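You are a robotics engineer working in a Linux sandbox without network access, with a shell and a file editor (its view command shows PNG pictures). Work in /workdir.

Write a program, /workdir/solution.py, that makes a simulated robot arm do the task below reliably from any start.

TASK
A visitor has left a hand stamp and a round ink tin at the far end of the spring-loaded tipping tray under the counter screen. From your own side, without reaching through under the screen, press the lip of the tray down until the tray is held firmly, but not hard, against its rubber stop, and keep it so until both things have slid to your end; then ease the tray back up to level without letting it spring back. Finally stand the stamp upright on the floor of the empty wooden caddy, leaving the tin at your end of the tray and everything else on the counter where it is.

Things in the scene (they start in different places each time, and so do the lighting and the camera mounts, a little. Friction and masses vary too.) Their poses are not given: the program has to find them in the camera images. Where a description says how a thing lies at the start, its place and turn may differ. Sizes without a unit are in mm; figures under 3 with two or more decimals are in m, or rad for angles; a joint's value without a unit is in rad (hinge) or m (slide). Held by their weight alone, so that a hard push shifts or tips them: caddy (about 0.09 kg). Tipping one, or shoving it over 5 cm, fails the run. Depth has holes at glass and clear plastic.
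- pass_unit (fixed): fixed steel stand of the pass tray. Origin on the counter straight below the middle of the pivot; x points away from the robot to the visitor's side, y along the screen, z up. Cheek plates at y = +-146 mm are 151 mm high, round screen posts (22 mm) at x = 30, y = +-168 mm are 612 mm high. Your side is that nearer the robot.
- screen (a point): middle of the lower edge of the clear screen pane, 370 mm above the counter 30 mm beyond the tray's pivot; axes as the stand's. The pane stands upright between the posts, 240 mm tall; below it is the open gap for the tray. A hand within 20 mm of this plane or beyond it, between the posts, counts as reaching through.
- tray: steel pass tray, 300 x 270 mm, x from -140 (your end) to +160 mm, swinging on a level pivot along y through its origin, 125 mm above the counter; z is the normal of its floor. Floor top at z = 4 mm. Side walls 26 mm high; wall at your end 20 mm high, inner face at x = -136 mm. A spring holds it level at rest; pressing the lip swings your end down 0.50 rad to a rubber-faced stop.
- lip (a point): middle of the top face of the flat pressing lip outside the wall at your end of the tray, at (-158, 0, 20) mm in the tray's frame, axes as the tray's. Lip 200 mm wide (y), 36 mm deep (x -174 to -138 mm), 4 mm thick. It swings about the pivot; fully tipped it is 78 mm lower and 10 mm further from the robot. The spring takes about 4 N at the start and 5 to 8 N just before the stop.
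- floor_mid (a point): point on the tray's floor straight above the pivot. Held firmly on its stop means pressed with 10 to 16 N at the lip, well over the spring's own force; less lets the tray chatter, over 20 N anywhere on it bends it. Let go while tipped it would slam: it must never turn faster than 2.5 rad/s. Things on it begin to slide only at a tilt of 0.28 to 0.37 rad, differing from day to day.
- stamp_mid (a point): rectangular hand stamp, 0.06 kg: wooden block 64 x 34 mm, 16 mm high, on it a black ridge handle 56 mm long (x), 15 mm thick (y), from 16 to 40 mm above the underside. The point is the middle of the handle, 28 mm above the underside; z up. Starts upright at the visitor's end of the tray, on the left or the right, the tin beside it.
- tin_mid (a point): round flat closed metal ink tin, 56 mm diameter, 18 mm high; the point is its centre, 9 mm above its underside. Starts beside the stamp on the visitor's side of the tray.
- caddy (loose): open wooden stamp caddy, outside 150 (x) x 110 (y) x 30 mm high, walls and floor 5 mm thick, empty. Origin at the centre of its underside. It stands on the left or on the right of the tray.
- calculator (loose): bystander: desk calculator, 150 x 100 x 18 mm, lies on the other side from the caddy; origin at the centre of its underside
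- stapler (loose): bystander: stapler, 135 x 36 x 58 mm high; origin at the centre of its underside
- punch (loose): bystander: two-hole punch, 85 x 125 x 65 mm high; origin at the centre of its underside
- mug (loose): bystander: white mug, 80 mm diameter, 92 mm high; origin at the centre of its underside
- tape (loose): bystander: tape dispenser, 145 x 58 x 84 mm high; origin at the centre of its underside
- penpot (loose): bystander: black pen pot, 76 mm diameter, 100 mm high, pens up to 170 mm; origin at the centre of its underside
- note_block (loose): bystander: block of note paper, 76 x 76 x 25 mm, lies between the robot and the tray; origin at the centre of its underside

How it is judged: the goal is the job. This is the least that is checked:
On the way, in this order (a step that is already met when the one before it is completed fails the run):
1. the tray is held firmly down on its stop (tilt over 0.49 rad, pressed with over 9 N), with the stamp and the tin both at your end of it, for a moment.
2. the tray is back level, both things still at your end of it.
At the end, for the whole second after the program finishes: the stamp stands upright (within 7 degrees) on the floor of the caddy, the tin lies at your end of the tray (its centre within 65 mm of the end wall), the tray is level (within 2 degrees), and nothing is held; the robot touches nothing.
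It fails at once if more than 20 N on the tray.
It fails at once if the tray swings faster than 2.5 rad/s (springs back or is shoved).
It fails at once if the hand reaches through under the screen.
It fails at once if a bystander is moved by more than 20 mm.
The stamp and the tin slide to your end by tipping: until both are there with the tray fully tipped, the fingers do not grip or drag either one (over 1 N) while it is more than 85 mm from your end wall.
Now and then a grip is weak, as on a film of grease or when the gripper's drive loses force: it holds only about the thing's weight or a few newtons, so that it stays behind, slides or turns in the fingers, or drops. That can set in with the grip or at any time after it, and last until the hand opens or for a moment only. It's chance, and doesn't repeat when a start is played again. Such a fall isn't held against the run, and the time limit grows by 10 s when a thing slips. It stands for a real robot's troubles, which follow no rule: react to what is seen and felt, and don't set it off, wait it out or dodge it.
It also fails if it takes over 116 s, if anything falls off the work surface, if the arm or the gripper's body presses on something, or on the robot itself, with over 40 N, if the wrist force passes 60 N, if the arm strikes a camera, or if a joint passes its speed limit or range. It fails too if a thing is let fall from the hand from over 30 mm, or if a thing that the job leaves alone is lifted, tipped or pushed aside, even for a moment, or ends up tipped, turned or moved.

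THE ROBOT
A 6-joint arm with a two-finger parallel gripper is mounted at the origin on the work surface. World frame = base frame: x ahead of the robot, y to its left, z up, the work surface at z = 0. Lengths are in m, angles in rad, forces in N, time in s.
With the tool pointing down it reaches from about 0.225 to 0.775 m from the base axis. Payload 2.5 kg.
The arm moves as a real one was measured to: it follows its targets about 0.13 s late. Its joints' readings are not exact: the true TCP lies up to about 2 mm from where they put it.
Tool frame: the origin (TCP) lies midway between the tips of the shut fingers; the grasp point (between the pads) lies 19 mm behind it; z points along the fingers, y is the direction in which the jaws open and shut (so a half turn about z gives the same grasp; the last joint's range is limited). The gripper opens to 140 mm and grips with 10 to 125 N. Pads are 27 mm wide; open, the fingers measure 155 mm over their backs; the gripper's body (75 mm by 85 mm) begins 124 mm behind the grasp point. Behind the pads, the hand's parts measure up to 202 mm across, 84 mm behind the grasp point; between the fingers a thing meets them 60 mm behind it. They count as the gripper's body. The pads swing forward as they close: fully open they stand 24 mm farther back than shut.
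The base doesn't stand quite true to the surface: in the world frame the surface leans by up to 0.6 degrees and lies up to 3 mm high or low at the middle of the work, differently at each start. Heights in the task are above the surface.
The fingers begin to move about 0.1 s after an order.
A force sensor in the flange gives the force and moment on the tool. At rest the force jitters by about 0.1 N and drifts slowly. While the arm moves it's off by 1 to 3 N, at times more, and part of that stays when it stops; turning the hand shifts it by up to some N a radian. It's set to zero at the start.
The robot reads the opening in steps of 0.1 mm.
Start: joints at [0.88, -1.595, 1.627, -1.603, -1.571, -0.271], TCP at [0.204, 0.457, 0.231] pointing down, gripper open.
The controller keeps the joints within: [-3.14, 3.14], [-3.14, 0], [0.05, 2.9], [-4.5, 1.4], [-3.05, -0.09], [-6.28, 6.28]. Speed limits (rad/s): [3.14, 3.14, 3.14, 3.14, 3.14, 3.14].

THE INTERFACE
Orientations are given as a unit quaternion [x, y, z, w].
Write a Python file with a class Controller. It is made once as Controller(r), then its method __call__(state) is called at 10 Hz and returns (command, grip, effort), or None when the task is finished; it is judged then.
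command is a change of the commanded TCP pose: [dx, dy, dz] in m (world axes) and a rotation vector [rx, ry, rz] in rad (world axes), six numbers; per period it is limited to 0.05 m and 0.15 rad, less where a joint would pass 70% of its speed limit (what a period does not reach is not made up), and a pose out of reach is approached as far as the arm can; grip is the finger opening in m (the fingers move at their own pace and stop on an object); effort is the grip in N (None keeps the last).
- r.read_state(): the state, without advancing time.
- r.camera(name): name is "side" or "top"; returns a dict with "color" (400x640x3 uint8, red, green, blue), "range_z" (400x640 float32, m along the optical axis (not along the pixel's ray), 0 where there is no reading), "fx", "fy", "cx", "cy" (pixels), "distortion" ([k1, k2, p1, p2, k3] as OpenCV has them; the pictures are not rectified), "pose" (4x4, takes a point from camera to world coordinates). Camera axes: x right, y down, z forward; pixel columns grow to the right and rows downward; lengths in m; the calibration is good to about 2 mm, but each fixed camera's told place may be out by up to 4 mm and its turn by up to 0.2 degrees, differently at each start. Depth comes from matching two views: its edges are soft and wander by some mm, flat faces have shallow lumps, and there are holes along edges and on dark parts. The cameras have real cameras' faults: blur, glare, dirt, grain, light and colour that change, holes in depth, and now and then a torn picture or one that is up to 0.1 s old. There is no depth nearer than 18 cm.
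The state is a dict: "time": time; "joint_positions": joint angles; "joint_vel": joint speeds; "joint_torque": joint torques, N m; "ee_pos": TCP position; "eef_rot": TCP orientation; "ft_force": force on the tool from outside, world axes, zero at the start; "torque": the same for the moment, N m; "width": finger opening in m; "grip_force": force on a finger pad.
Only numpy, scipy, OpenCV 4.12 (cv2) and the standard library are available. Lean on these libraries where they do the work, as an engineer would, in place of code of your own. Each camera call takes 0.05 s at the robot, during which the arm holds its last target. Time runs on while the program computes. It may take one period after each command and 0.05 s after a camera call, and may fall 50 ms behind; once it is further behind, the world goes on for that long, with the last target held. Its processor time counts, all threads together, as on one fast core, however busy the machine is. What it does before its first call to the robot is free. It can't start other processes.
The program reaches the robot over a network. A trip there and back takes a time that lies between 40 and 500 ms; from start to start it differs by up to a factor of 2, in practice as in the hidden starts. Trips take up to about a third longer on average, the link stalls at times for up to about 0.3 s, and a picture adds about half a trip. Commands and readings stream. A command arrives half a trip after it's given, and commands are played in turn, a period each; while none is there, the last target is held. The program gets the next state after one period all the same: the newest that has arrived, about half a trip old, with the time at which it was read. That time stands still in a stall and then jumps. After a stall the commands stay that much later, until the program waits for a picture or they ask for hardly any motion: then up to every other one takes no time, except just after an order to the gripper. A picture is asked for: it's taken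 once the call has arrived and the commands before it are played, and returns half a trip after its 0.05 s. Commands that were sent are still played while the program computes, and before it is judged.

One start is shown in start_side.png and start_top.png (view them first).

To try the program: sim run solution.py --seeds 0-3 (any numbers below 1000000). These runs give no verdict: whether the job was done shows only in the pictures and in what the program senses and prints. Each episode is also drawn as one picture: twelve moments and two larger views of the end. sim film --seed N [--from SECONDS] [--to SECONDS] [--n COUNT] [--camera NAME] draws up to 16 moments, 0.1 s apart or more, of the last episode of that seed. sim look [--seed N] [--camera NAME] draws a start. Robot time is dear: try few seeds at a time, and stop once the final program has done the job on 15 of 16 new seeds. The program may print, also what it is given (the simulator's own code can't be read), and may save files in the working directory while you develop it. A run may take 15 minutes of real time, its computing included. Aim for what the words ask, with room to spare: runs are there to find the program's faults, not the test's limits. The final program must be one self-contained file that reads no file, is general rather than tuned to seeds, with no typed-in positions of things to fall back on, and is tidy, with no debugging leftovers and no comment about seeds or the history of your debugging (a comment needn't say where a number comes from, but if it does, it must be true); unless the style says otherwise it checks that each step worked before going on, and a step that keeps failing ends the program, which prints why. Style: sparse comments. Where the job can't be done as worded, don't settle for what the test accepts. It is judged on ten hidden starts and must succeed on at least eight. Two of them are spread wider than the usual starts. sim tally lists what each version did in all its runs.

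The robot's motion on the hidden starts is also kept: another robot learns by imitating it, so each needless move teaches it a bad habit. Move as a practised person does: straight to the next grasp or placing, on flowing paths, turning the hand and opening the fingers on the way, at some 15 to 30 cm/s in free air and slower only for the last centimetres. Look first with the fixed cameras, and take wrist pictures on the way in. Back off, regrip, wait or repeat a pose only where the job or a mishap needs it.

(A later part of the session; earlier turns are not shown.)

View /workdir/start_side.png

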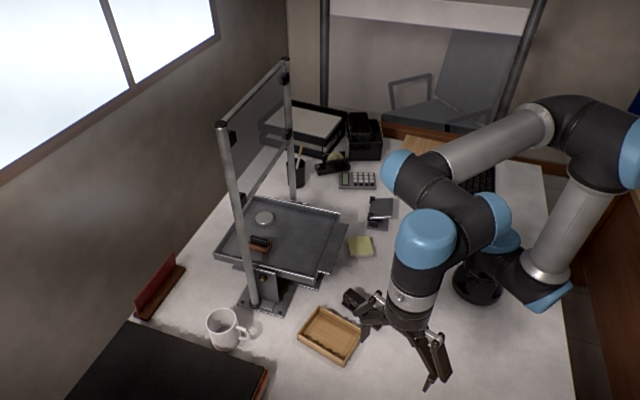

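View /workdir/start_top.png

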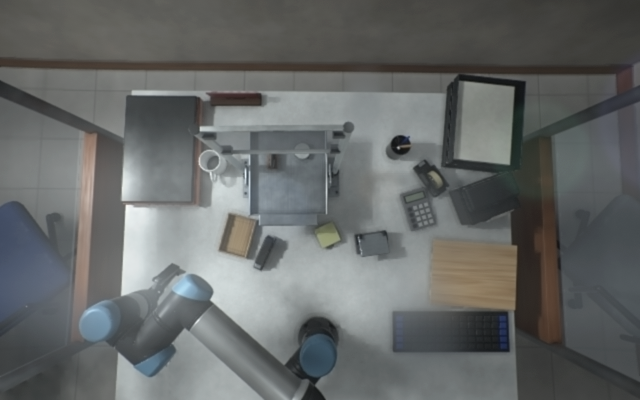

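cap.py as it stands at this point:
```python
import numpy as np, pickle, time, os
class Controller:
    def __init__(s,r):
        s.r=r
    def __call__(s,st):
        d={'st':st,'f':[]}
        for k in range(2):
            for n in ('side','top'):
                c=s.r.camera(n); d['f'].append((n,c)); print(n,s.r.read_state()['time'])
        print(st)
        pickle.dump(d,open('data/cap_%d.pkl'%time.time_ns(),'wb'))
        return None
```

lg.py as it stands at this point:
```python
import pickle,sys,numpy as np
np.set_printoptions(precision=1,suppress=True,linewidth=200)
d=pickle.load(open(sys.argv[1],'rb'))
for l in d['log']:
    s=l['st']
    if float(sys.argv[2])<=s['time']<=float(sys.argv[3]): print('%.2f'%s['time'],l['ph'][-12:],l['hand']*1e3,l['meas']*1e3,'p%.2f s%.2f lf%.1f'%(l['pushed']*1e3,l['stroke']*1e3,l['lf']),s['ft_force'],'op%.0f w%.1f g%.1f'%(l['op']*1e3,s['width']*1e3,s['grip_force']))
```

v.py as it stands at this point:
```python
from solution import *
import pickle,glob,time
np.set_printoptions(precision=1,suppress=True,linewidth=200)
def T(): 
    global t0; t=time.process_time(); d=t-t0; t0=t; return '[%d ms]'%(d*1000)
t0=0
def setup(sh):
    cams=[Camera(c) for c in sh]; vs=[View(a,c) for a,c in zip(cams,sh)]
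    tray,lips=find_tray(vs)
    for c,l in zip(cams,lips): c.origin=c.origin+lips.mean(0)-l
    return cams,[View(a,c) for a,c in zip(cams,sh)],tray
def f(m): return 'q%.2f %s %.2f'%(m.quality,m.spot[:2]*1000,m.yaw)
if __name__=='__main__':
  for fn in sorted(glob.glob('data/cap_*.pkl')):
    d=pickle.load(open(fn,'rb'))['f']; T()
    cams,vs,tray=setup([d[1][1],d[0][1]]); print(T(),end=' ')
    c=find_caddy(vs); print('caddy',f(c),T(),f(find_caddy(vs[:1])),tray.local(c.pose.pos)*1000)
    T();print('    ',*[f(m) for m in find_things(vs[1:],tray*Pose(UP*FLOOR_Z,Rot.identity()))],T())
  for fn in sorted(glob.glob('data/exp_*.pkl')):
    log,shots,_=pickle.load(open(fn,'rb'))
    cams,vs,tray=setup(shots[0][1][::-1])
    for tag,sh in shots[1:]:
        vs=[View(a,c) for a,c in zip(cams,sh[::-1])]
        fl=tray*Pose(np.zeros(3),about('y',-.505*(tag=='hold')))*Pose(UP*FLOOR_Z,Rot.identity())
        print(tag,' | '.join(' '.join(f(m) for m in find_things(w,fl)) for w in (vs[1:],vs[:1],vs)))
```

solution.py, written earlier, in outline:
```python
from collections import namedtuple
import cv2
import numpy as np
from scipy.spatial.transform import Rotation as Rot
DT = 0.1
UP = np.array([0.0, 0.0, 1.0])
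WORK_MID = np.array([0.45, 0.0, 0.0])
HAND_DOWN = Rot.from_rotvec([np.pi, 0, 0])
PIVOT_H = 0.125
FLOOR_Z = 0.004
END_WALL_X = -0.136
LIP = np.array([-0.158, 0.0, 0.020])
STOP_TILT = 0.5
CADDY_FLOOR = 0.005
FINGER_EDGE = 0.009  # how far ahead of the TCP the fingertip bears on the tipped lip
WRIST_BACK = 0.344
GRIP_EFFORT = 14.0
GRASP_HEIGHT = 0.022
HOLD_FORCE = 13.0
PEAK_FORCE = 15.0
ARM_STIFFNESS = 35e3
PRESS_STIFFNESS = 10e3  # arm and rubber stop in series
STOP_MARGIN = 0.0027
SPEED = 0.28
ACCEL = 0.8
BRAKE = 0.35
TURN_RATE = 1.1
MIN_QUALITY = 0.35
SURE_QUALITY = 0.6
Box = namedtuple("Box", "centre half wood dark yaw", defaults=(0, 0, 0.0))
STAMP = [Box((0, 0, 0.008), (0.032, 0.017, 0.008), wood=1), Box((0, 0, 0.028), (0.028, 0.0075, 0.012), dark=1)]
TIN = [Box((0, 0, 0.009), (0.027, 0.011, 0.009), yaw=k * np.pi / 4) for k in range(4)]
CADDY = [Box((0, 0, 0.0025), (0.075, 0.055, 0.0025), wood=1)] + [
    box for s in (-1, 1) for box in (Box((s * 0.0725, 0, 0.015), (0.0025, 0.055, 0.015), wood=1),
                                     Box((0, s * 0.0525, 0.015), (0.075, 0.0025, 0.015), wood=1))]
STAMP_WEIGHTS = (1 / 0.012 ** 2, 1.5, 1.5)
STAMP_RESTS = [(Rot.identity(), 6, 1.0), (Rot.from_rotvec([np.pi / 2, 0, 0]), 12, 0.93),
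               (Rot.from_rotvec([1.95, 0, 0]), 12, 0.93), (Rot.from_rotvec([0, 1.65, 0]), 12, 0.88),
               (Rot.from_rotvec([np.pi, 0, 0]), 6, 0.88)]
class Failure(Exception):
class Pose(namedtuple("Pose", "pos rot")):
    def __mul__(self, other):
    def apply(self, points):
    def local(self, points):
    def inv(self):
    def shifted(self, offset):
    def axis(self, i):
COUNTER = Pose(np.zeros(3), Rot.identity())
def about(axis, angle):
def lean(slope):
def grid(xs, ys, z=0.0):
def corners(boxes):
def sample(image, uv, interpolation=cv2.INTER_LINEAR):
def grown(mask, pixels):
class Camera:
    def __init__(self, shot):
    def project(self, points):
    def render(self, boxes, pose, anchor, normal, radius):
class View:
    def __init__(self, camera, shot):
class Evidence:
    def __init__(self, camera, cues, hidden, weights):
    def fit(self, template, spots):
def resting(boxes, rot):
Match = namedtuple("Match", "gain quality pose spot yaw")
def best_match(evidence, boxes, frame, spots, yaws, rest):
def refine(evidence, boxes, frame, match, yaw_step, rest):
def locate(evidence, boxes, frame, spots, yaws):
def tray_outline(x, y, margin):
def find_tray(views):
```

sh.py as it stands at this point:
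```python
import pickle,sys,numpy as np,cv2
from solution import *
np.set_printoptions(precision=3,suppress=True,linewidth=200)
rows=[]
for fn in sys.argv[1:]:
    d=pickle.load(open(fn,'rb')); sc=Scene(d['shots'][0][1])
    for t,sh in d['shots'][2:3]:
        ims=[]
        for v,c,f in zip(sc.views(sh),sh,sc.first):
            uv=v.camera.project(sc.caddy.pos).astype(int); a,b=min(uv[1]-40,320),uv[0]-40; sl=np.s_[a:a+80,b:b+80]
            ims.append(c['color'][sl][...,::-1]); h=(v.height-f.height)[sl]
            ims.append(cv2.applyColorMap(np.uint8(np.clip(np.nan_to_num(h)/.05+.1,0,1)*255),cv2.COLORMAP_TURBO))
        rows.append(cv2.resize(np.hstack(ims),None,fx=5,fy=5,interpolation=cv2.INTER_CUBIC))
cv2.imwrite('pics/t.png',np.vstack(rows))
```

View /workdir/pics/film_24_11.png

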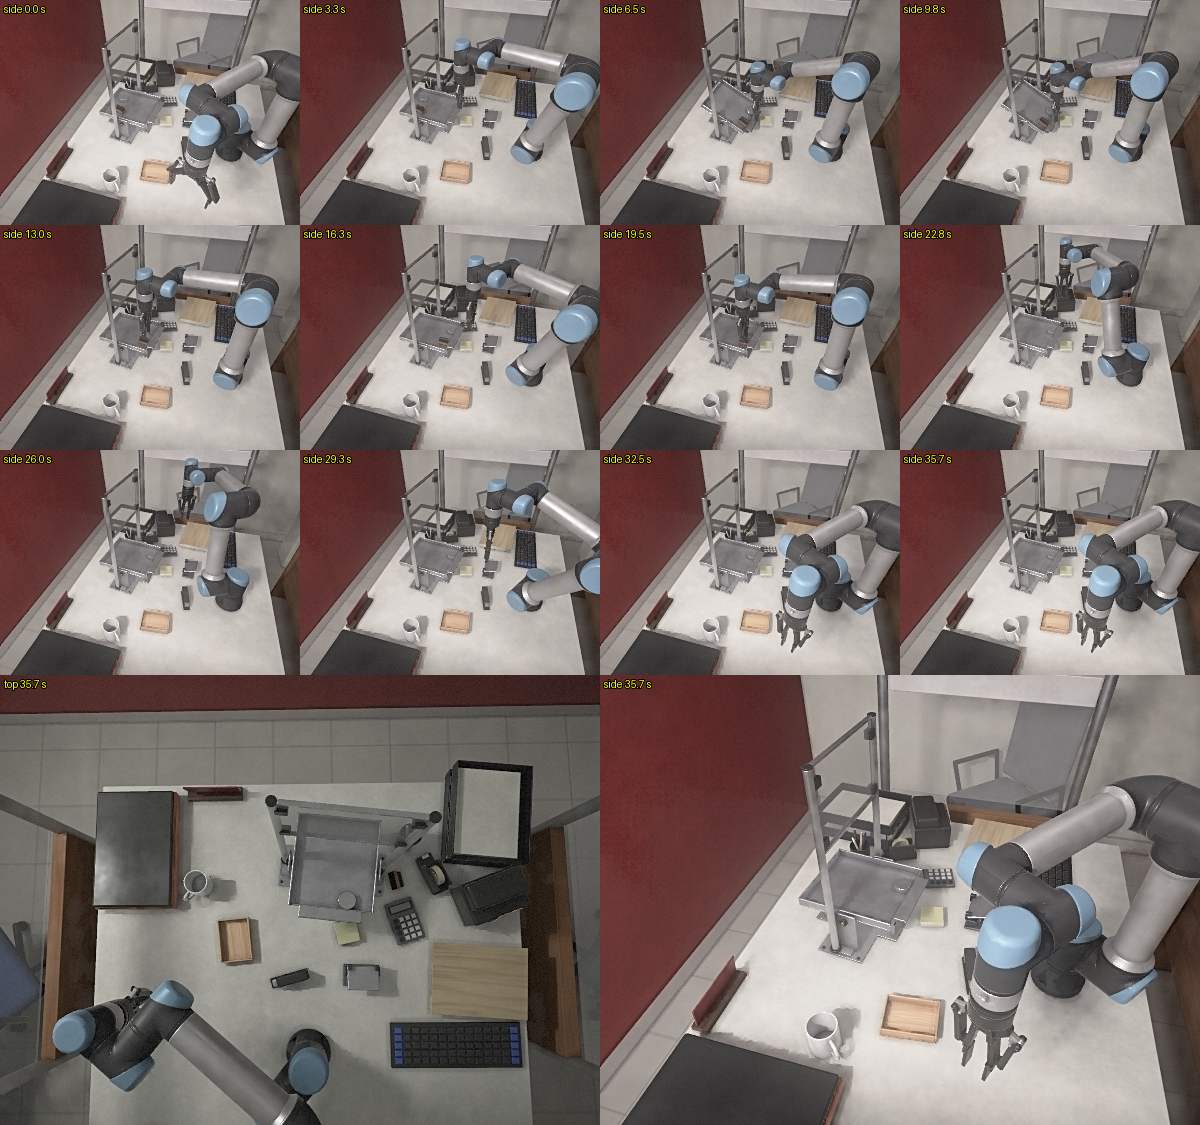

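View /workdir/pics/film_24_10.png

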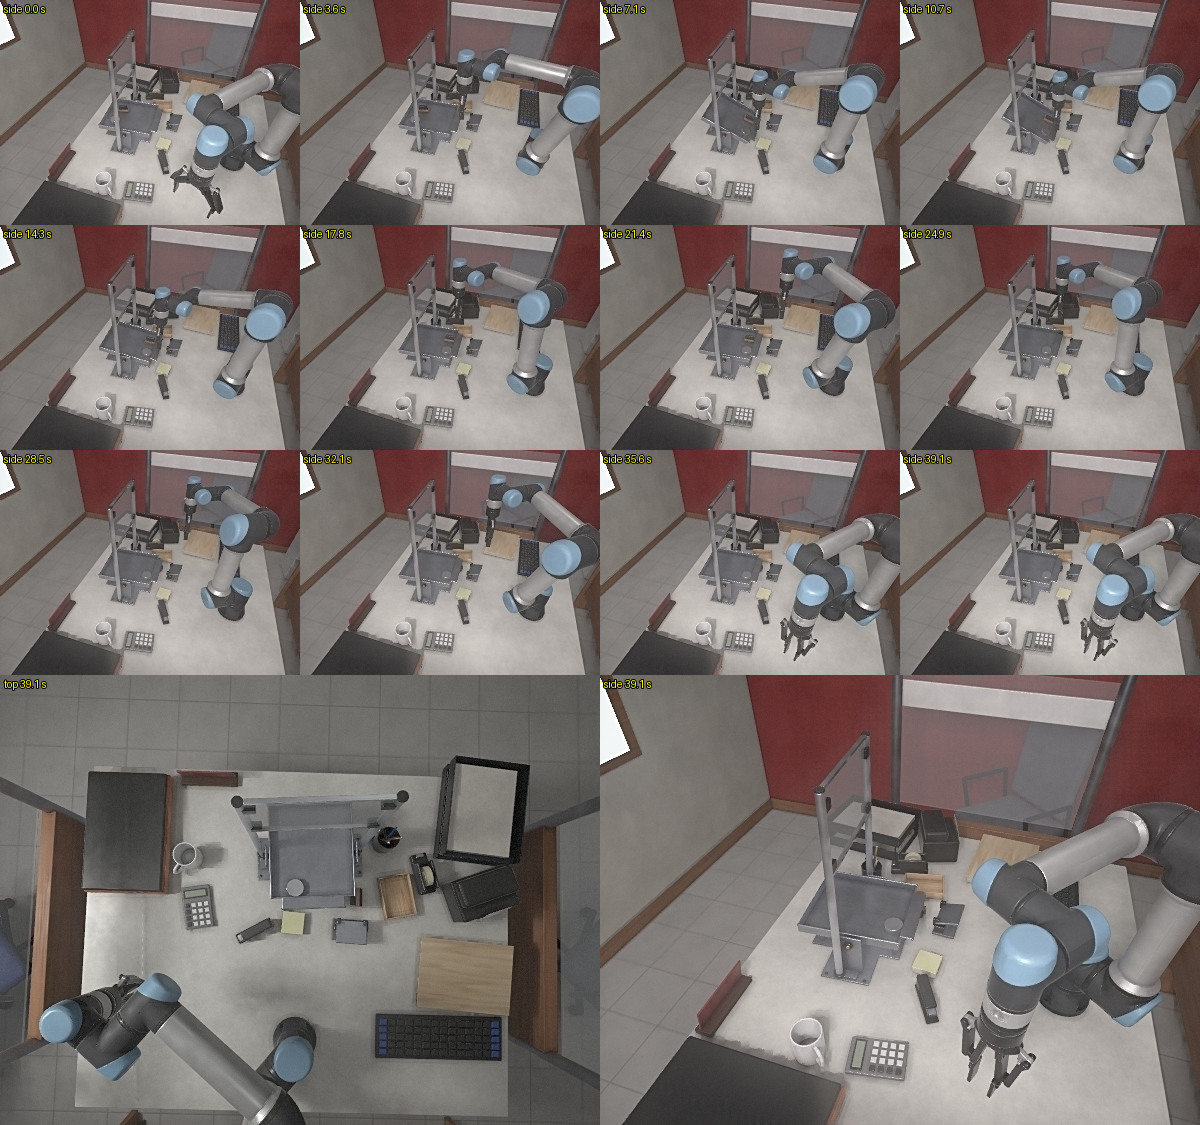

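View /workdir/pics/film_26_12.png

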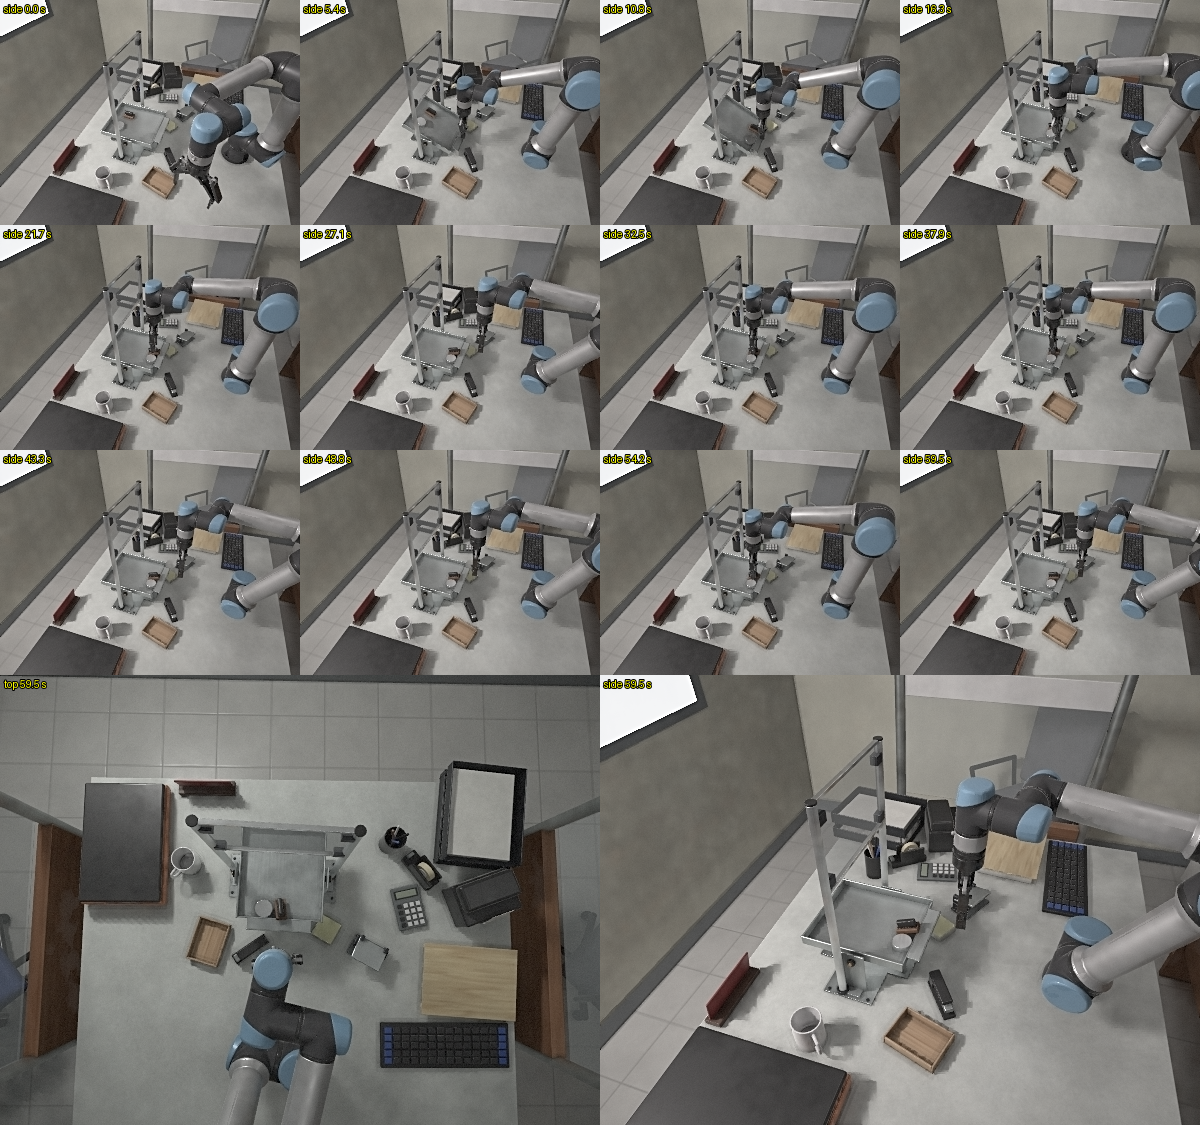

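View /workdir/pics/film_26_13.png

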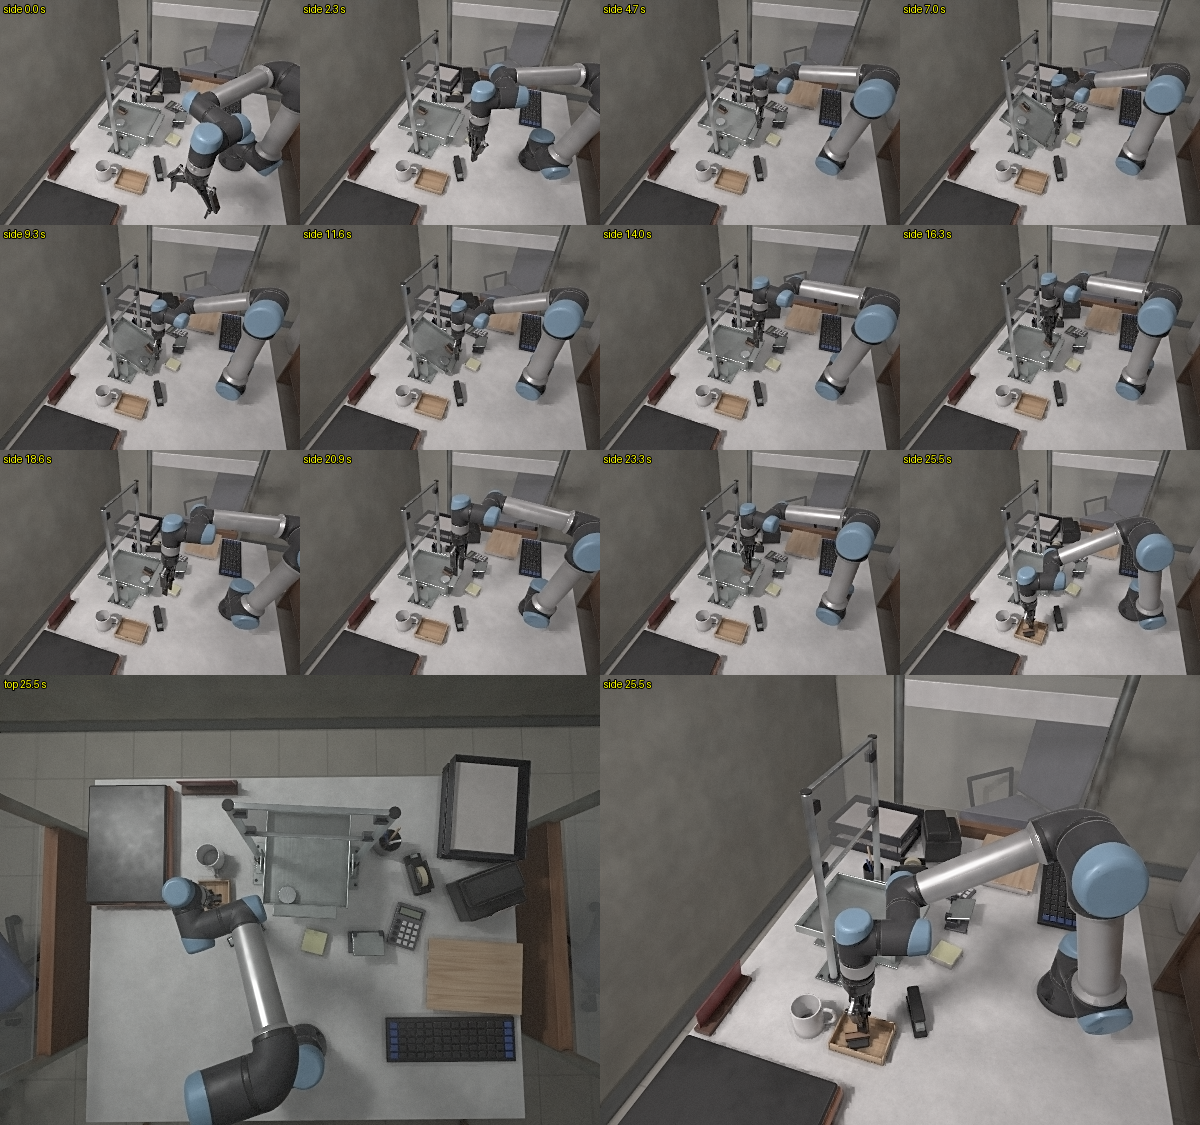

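```bash
cd /workdir; cat > cap.py <<'E'
import pickle, time
class Controller:
    def __init__(s,r): s.r=r
    def __call__(s,st):
        pickle.dump(dict(shots=[(0,[s.r.camera(n) for n in ('top','side')])]),open('data/st_%d.pkl'%time.time_ns(),'wb'))
E
sim run cap.py --seeds 100-123 | tail -1
cat > cad.py <<'E'
import pickle,sys,glob,time
from solution import *
import solution as S
np.set_printoptions(precision=3,suppress=True,linewidth=200)
fs=sorted(glob.glob('old/run*')+glob.glob('data/run*')+glob.glob('data/st_*'),key=lambda f:f.split('_')[-1])
lo=S.locate
def lo2(*a):
    m=lo(*a); Q.append('%.2f'%m.quality); return m
S.locate=lo2
ims=[]
for i,fn in enumerate(fs):
    Q=[]; sh=pickle.load(open(fn,'rb'))['shots'][0][1]; t=time.process_time()
    im=np.ascontiguousarray(sh[0]['color'][...,::-1])
    try:
        sc=Scene(sh); print(i,fn,sc.tray.pos[:2],'%.2f'%sc.tray.rot.as_rotvec()[2],sc.caddy.pos[:2],sc.tray.local(sc.caddy.pos)[:2],Q,sc.side_sees(sc.caddy.pos+UP*.027),'%.2f'%(time.process_time()-t))
        for P in (sc.caddy.apply(rim(-.075,.075,.055,.03)[::4]),sc.tray.apply(rim(-.174,-.14,.1,.02)[::4])):
            for u,v in sc.cameras[0].project(P): im[int(v+.5),int(u+.5)]=(0,0,255)
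    except Failure as e: print(i,fn,e)
    im=im[110:310,160:480].copy(); cv2.putText(im,str(i),(3,15),0,.5,(0,255,255)); ims.append(im)
while len(ims)%6: ims.append(0*im)
ims=ims[-48:]
cv2.imwrite('pics/t.png',np.vstack([np.hstack(ims[i:i+6]) for i in range(0,len(ims),6)]))
E
export OMP_NUM_THREADS=1; python3 cad.py; python3 lg.py data/run_1799226686654291892.pkl 21.5 23| sed 's/  */ /g' 
```

View /workdir/pics/t.png

```text
24 run
0 old/run_1799226353703424047.pkl [ 0.59  -0.046] -0.10 [0.524 0.268] [-0.097  0.306] ['0.86'] True 0.26
1 old/run_1799226356901443045.pkl [0.612 0.081] 0.12 [ 0.501 -0.285] [-0.152 -0.351] ['0.98'] True 0.21
2 old/run_1799226481434774768.pkl [0.633 0.062] 0.06 [0.343 0.426] [-0.268  0.381] ['1.07'] True 0.24
3 old/run_1799226484256842826.pkl [0.576 0.156] 0.08 [ 0.568 -0.31 ] [-0.043 -0.464] ['1.01'] True 0.21
4 old/run_1799226485397335862.pkl [0.621 0.097] -0.06 [0.404 0.276] [-0.227  0.166] ['0.46'] True 0.26
5 old/run_1799226485484399754.pkl [0.602 0.027] -0.09 [ 0.442 -0.289] [-0.131 -0.329] ['1.02'] True 0.24
6 old/run_1799226504572463367.pkl [0.614 0.119] 0.03 [ 0.484 -0.311] [-0.141 -0.427] ['1.07'] True 0.22
7 old/run_1799226506963219367.pkl [ 0.591 -0.102] 0.05 [0.378 0.413] [-0.19   0.524] ['0.93'] True 0.25
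8 old/run_1799226508333343137.pkl [0.607 0.031] -0.08 [ 0.393 -0.293] [-0.189 -0.339] ['0.97'] True 0.22
9 old/run_1799226508413042414.pkl [ 0.615 -0.033] 0.06 [0.345 0.357] [-0.247  0.405] ['0.94'] True 0.24
10 data/run_1799226629206788212.pkl [ 0.612 -0.09 ] -0.12 [ 0.502 -0.582] [-0.052 -0.502] ['0.35'] False 0.21
11 data/run_1799226633187717440.pkl [ 0.624 -0.033] 0.07 [ 0.505 -0.341] [-0.139 -0.3  ] ['0.94'] True 0.21
12 data/run_1799226686654291892.pkl [0.577 0.059] -0.05 [0.368 0.31 ] [-0.221  0.241] ['0.97'] True 0.24
13 data/run_1799226711442803972.pkl [0.618 0.032] -0.05 [0.388 0.299] [-0.243  0.255] ['0.90'] True 0.25
14 data/run_1799226713544961446.pkl [0.606 0.084] -0.09 [ 0.412 -0.312] [-0.159 -0.411] ['1.06'] True 0.22
15 data/st_1799226789465451798.pkl [0.63  0.031] -0.05 [0.435 0.287] [-0.206  0.247] ['0.83'] True 0.24
16 data/st_1799226789522135329.pkl [ 0.597 -0.008] 0.04 [0.55  0.383] [-0.031  0.392] ['0.93'] True 0.25
17 data/st_1799226789712831135.pkl [ 0.616 -0.021] 0.08 [ 0.363 -0.28 ] [-0.274 -0.237] ['1.04'] True 0.22
18 data/st_1799226789837653314.pkl [ 0.582 -0.037] -0.09 [ 0.449 -0.387] [-0.1   -0.361] ['0.94'] True 0.20
19 data/st_1799226794531619002.pkl [0.596 0.067] 0.07 [ 0.446 -0.315] [-0.176 -0.371] ['0.96'] True 0.22
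20 data/st_1799226794633348065.pkl [0.584 0.053] 0.06 [ 0.484 -0.312] [-0.123 -0.358] ['0.81'] True 0.21
21 data/st_1799226794956578616.pkl [0.589 0.033] -0.00 [ 0.368 -0.263] [-0.22  -0.297] ['0.97'] True 0.22
22 data/st_1799226795483267132.pkl [ 0.628 -0.01 ] -0.11 [ 0.588 -0.318] [-0.005 -0.311] ['1.06'] True 0.22
23 data/st_1799226799740577308.pkl [0.576 0.124] 0.03 [ 0.368 -0.268] [-0.219 -0.386] ['0.99'] True 0.22
24 data/st_1799226799782761088.pkl [0.646 0.011] 0.00 [ 0.42  -0.334] [-0.227 -0.344] ['1.02'] True 0.21
25 data/st_1799226800746485277.pkl [ 0.583 -0.045] -0.10 [0.484 0.303] [-0.132  0.337] ['0.96'] True 0.25
26 data/st_1799226800847956450.pkl [0.615 0.025] -0.10 [ 0.461 -0.38 ] [-0.114 -0.418] ['1.05'] True 0.22
27 data/st_1799226804456374941.pkl [0.623 0.021] 0.01 [0.361 0.328] [-0.259  0.309] ['0.92'] True 0.25
28 data/st_1799226804572089653.pkl [0.614 0.098] 0.02 [0.429 0.325] [-0.182  0.23 ] ['0.92'] True 0.24
29 data/st_1799226805656170839.pkl [0.619 0.014] 0.08 [ 0.434 -0.269] [-0.207 -0.268] ['0.90'] True 0.23
30 data/st_1799226806107046941.pkl [0.576 0.091] -0.06 [ 0.555 -0.278] [ 0.001 -0.369] ['1.04'] True 0.22
31 data/st_1799226809681986358.pkl [ 0.581 -0.068] -0.07 [0.476 0.367] [-0.135  0.426] ['0.52'] True 0.24
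32 data/st_1799226809757889652.pkl [ 0.597 -0.001] 0.12 [ 0.447 -0.35 ] [-0.192 -0.328] ['0.94'] True 0.22
33 data/st_1799226810125542705.pkl [0.609 0.156] -0.07 [0.43  0.368] [-0.193  0.2  ] ['0.62'] True 0.25
34 data/st_1799226811593499165.pkl [0.625 0.07 ] -0.08 [ 0.426 -0.237] [-0.176 -0.321] ['0.95'] True 0.22
35 data/st_1799226814626421785.pkl [ 0.613 -0.091] 0.05 [0.515 0.289] [-0.08   0.384] ['0.95'] True 0.24
36 data/st_1799226814776775532.pkl [0.591 0.042] 0.02 [0.383 0.349] [-0.201  0.312] ['0.90'] True 0.27
37 data/st_1799226815032376595.pkl [ 0.585 -0.027] -0.02 [0.402 0.343] [-0.189  0.367] ['0.94'] True 0.26
38 data/st_1799226816754322267.pkl [0.626 0.051] -0.07 [ 0.527 -0.289] [-0.074 -0.347] ['0.67'] True 0.22
21.56 ollow/follow [472.7 63.6 150.7] [466.4 69.1 198.4] p-7.08 s-78.77 lf-0.5 [-0.8 -0. -0.9] op50 w50.1 g0.0
21.64 move_stamp [472.7 63.6 150.7] [470.5 65.6 186.3] p-7.08 s-68.72 lf2.3 [-0.3 -0.7 1.9] op0 w50.1 g0.0
21.73 move_stamp [472.7 63.6 150.7] [472.2 64.1 174.3] p-7.08 s-55.16 lf0.0 [-0.5 0.1 -0.5] op0 w50.1 g0.0
21.86 ait_for_grip [472.7 63.6 150.7] [472.6 63.7 161.8] p-7.08 s-38.23 lf0.8 [0.5 0.6 0.1] op0 w50.1 g0.0
21.95 ait_for_grip [472.7 63.6 150.7] [472.6 63.6 155.8] p-7.08 s-29.36 lf1.4 [0.6 1.6 0.7] op0 w50.1 g0.0
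22.05 ait_for_grip [472.7 63.6 150.7] [472.6 63.6 152.7] p-7.08 s-24.72 lf0.5 [ 0.3 1.3 -0.1] op0 w50.1 g0.0
22.16 ait_for_grip [472.7 63.6 150.7] [472.6 63.6 151.1] p-7.08 s-22.33 lf0.6 [-0.3 1.5 0.1] op0 w45.9 g0.0
22.25 ait_for_grip [472.7 63.6 150.7] [472.7 63.6 150.9] p-7.08 s-22.02 lf2.7 [-0.8 1.4 2.3] op0 w32.6 g15.2
22.32 ait_for_grip [472.7 63.6 150.7] [472.7 63.6 150.9] p-7.08 s-21.99 lf3.2 [-1.1 1.5 2.8] op0 w32.6 g15.2
22.45 ait_for_grip [472.7 63.6 150.7] [472.7 63.6 150.9] p-7.08 s-21.99 lf3.1 [-1.1 1.2 2.8] op0 w32.6 g15.2
22.55 ait_for_grip [472.7 63.6 150.7] [472.7 63.6 150.9] p-7.08 s-21.99 lf3.0 [-0.8 1.3 2.7] op0 w32.6 g15.2
22.65 ait_for_grip [472.7 63.6 150.7] [472.7 63.6 150.9] p-7.08 s-22.00 lf3.0 [-0.5 1.6 2.5] op0 w32.6 g15.2
22.74 ait_for_grip [472.7 63.6 150.7] [472.7 63.6 150.9] p-7.08 s-21.99 lf3.0 [-0.8 1.6 2.6] op0 w32.6 g15.2
22.84 ait_for_grip [472.7 63.6 150.7] [472.7 63.6 150.9] p-7.08 s-22.00 lf2.9 [-1. 1.5 2.6] op0 w32.6 g15.2
22.96 ait_for_grip [472.7 63.6 150.7] [472.7 63.6 150.9] p-7.08 s-22.00 lf3.0 [-1.2 1.6 2.6] op0 w32.6 g15.2
```

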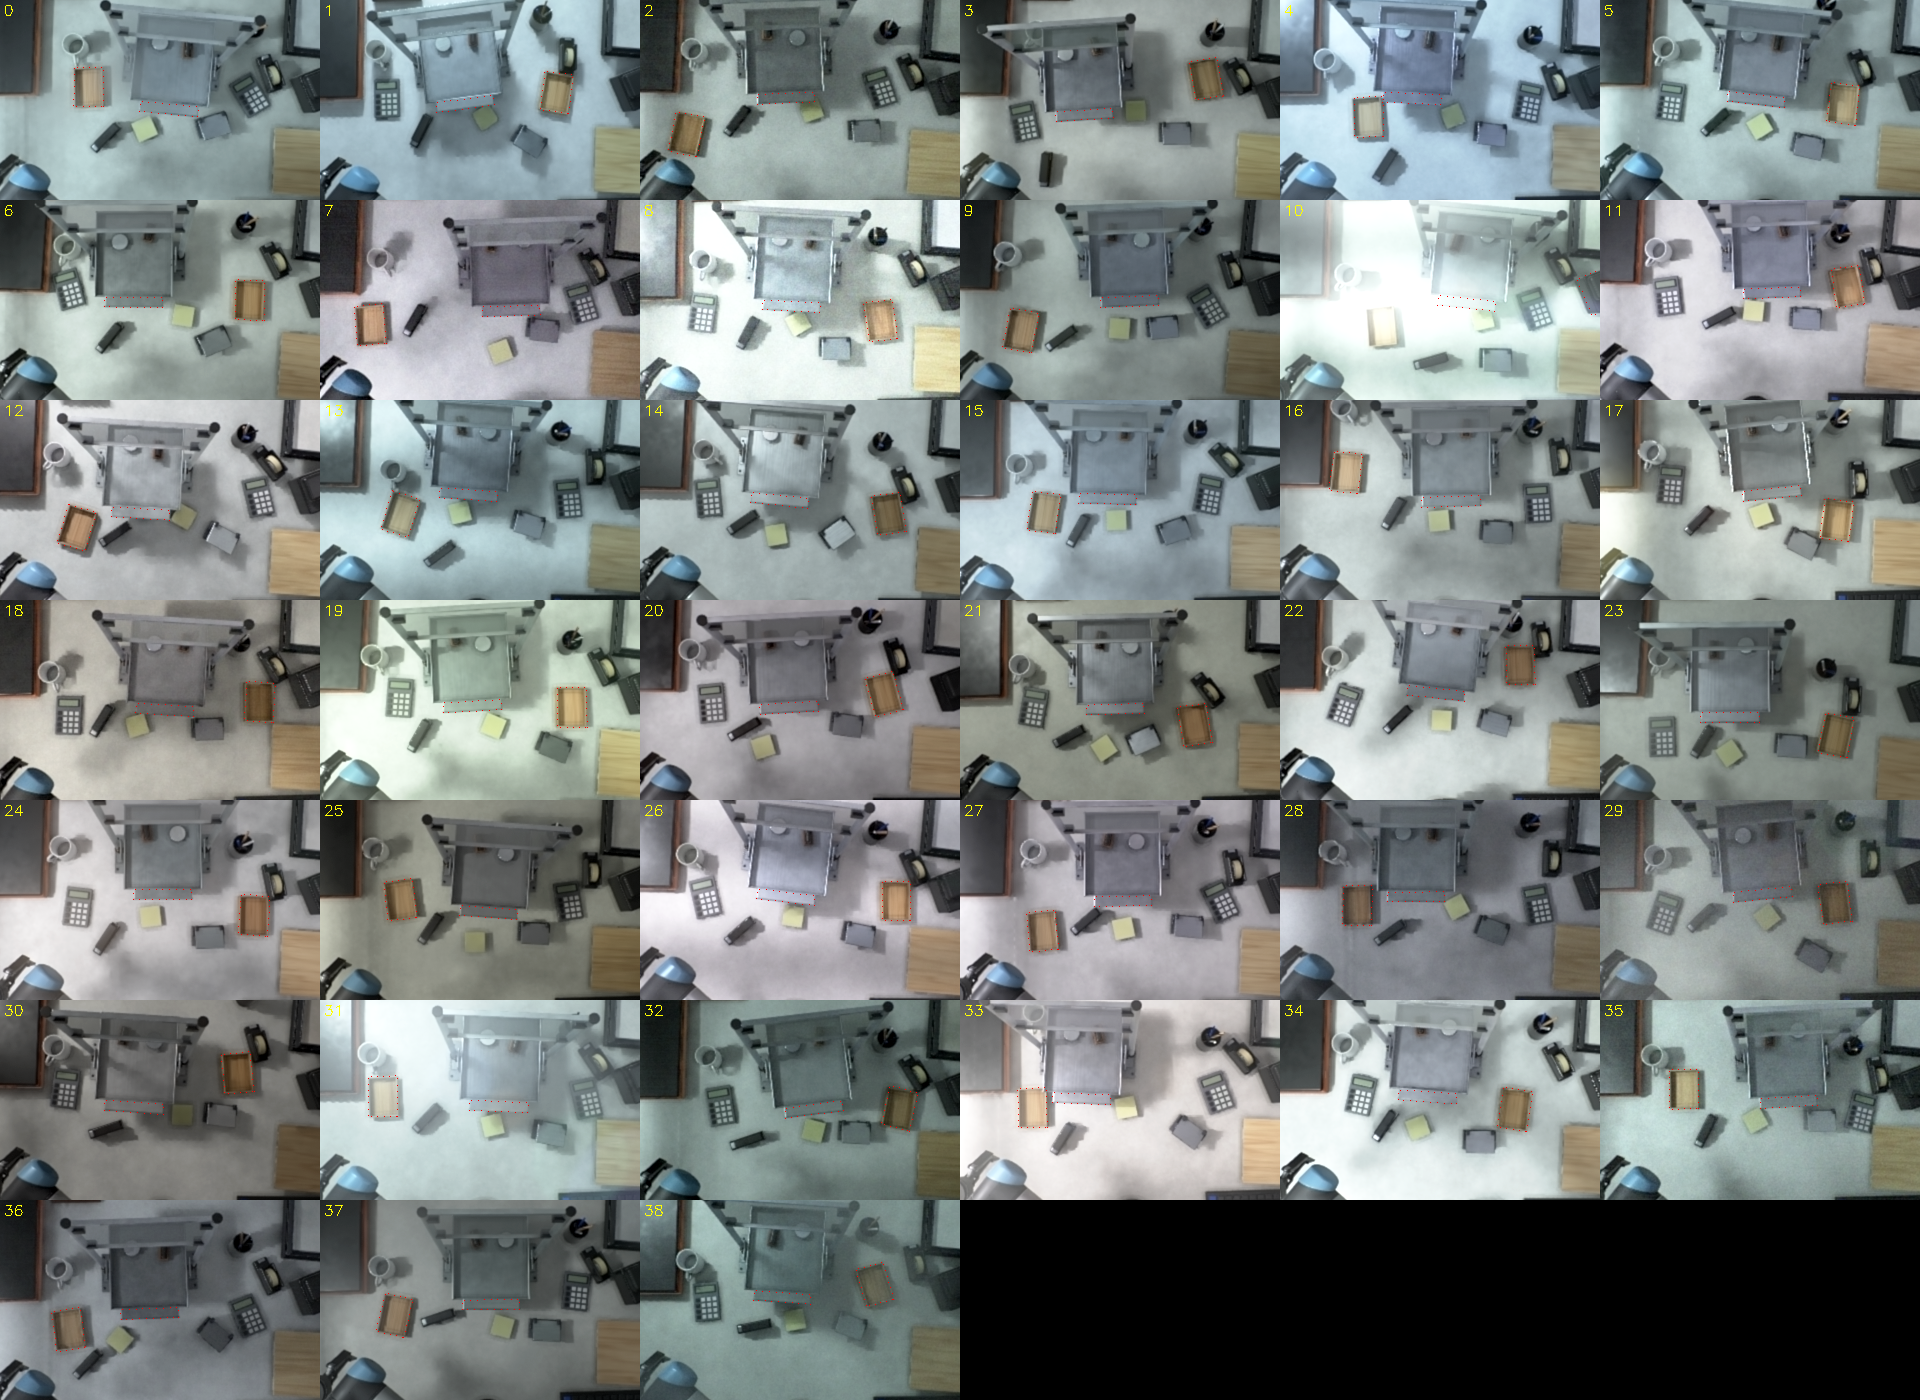

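```bash
cd /workdir; cat > v.py <<'E'
import pickle,sys,glob,time
from solution import *
np.set_printoptions(precision=2,suppress=True,linewidth=200)
fs=sorted(glob.glob('old/run*')+glob.glob('data/run*')+glob.glob('data/st_*'),key=lambda f:f.split('_')[-1])
ims=[]
for i,fn in enumerate(fs):
    sc=Scene(pickle.load(open(fn,'rb'))['shots'][0][1]); true=sc.caddy.pos if i!=10 else np.array([.42,.285,0])
    step,reach=.005,22
    plane=grid(np.arange(.1,.8,step),np.arange(-.62,.62,step),.022)
    off=grid(*[np.arange(-reach,reach+1)*step]*2)
    H=[];W=[]
    for v in sc.first:
        uv=v.camera.project(plane); hid=grown(v.height>.11,2)
        H.append(sample(np.nan_to_num(np.clip(v.height,0,.03)/.015-.5)*~hid,uv)); 
        W.append(sample(np.float32(np.clip(v.cues[...,1]/.25,0,1)-.3)*~(hid|(v.height>.045)),uv))
    out=[]
    def score(h,w):
        best=-9
        for yaw in np.arange(12)*np.pi/12:
            d=(abs(off@about('z',yaw).as_matrix())[...,:2]-[.075,.055]).max(2)
            wall,inner,outer=abs(d+.003)<.006,d<-.02,(d>.012)&(d<.025)
            kh=np.float32(wall/wall.sum()-.65*inner/inner.sum()-.35*outer/outer.sum()); kw=np.float32((d<0)/(d<0).sum()-outer/outer.sum())
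            best=np.maximum(best,cv2.filter2D(h,-1,kh)+cv2.filter2D(w,-1,kw))
        near=np.linalg.norm((plane-true)[...,:2],axis=2)
        return '%.2f/%.2f'%(best[near<.025].max(),best[near>.08].max())
    Z=0*H[0]
    print(i,score(H[0],Z),score(H[1],Z),score(Z,W[0]),score(Z,W[1]),'|',score(H[0]+.5*H[1],W[0]*.6+.3*W[1]))
    if i in(10,31,38,4): ims.append(np.hstack([np.uint8(np.clip(a*120+100,0,255))[::-1,::-1] for a in H+W]))
cv2.imwrite('pics/t.png',cv2.resize(np.vstack(ims),None,fx=1.8,fy=1.8))
E
export OMP_NUM_THREADS=1; python3 v.py
```

View /workdir/pics/t.png

```text
0 0.68/0.70 0.98/0.79 0.92/0.54 0.94/0.27 | 2.00/0.87
1 0.64/0.85 0.76/0.69 0.93/0.52 0.71/0.31 | 1.77/1.09
2 0.68/0.93 0.75/0.70 0.90/0.52 0.87/0.32 | 1.82/1.13
3 0.60/0.74 0.79/0.86 0.90/0.51 0.71/0.46 | 1.66/0.91
4 0.50/0.91 0.88/0.67 0.85/0.54 0.35/0.20 | 1.32/0.84
5 0.58/0.89 0.69/0.63 0.91/0.53 0.75/0.28 | 1.58/0.88
6 0.79/0.63 0.77/0.66 0.95/0.53 0.76/0.25 | 1.95/0.86
7 0.62/0.80 0.74/0.89 0.89/0.54 0.87/0.28 | 1.73/0.97
8 0.57/0.91 0.68/0.80 0.96/0.41 0.65/0.24 | 1.65/1.07
9 0.55/0.74 0.75/0.73 0.93/0.53 0.90/0.31 | 1.75/0.91
10 0.20/0.79 0.27/0.77 0.10/0.34 0.11/0.21 | 0.39/0.91
11 0.62/0.91 0.42/0.79 0.87/0.49 0.67/0.39 | 1.49/1.06
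12 0.49/0.87 0.87/0.69 0.94/0.53 0.93/0.26 | 1.76/0.94
13 0.58/0.78 0.82/0.68 0.90/0.53 0.93/0.29 | 1.80/0.85
14 0.56/0.90 0.60/0.72 0.88/0.52 0.65/0.29 | 1.47/1.08
15 0.56/0.93 0.90/0.67 0.92/0.52 0.90/0.27 | 1.79/0.96
16 0.65/0.84 0.88/0.86 0.72/0.53 0.90/0.25 | 1.77/1.00
17 0.58/0.89 0.51/0.63 0.87/0.54 0.68/0.29 | 1.52/0.90
18 0.55/0.91 0.59/0.80 0.84/0.48 0.58/0.28 | 1.48/0.97
19 0.73/0.84 0.65/0.73 0.97/0.53 0.69/0.35 | 1.62/0.89
20 0.53/0.88 0.54/0.73 0.90/0.52 0.47/0.25 | 1.27/0.89
21 0.39/0.86 0.31/0.64 0.87/0.51 0.62/0.25 | 1.19/0.95
22 0.62/0.83 0.39/0.63 0.88/0.52 0.61/0.28 | 1.42/0.92
23 0.55/0.81 0.67/0.77 0.92/0.53 0.70/0.25 | 1.61/1.03
24 0.59/0.85 0.52/0.78 0.90/0.52 0.70/0.29 | 1.53/1.23
25 0.58/0.73 0.89/0.76 0.93/0.54 0.92/0.24 | 1.82/0.91
26 0.84/0.74 0.68/0.71 0.93/0.52 0.70/0.28 | 1.87/0.97
27 0.63/0.71 0.77/0.92 0.92/0.52 0.89/0.25 | 1.83/0.93
28 0.76/0.86 1.04/0.70 0.93/0.51 0.93/0.26 | 1.82/0.83
29 0.57/0.89 0.69/0.84 0.95/0.53 0.68/0.21 | 1.69/1.05
30 0.61/0.81 0.71/0.65 0.73/0.52 0.64/0.26 | 1.59/0.88
31 0.64/0.81 1.05/0.75 0.55/0.39 0.96/0.32 | 1.78/1.05
32 0.62/0.69 0.46/0.75 0.92/0.51 0.66/0.54 | 1.52/0.88
33 0.67/0.80 1.02/0.66 0.77/0.52 0.93/0.25 | 1.88/0.91
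34 0.57/0.98 0.80/0.80 0.90/0.51 0.77/0.24 | 1.68/0.98
35 0.79/0.91 1.17/0.68 0.97/0.53 0.97/0.28 | 2.23/0.92
36 0.52/0.85 0.79/0.78 0.94/0.53 0.90/0.25 | 1.69/0.88
37 0.59/0.84 0.94/0.69 0.95/0.54 0.98/0.27 | 1.90/0.96
38 0.61/0.84 0.72/0.70 0.81/0.51 0.70/0.25 | 1.65/1.00
```

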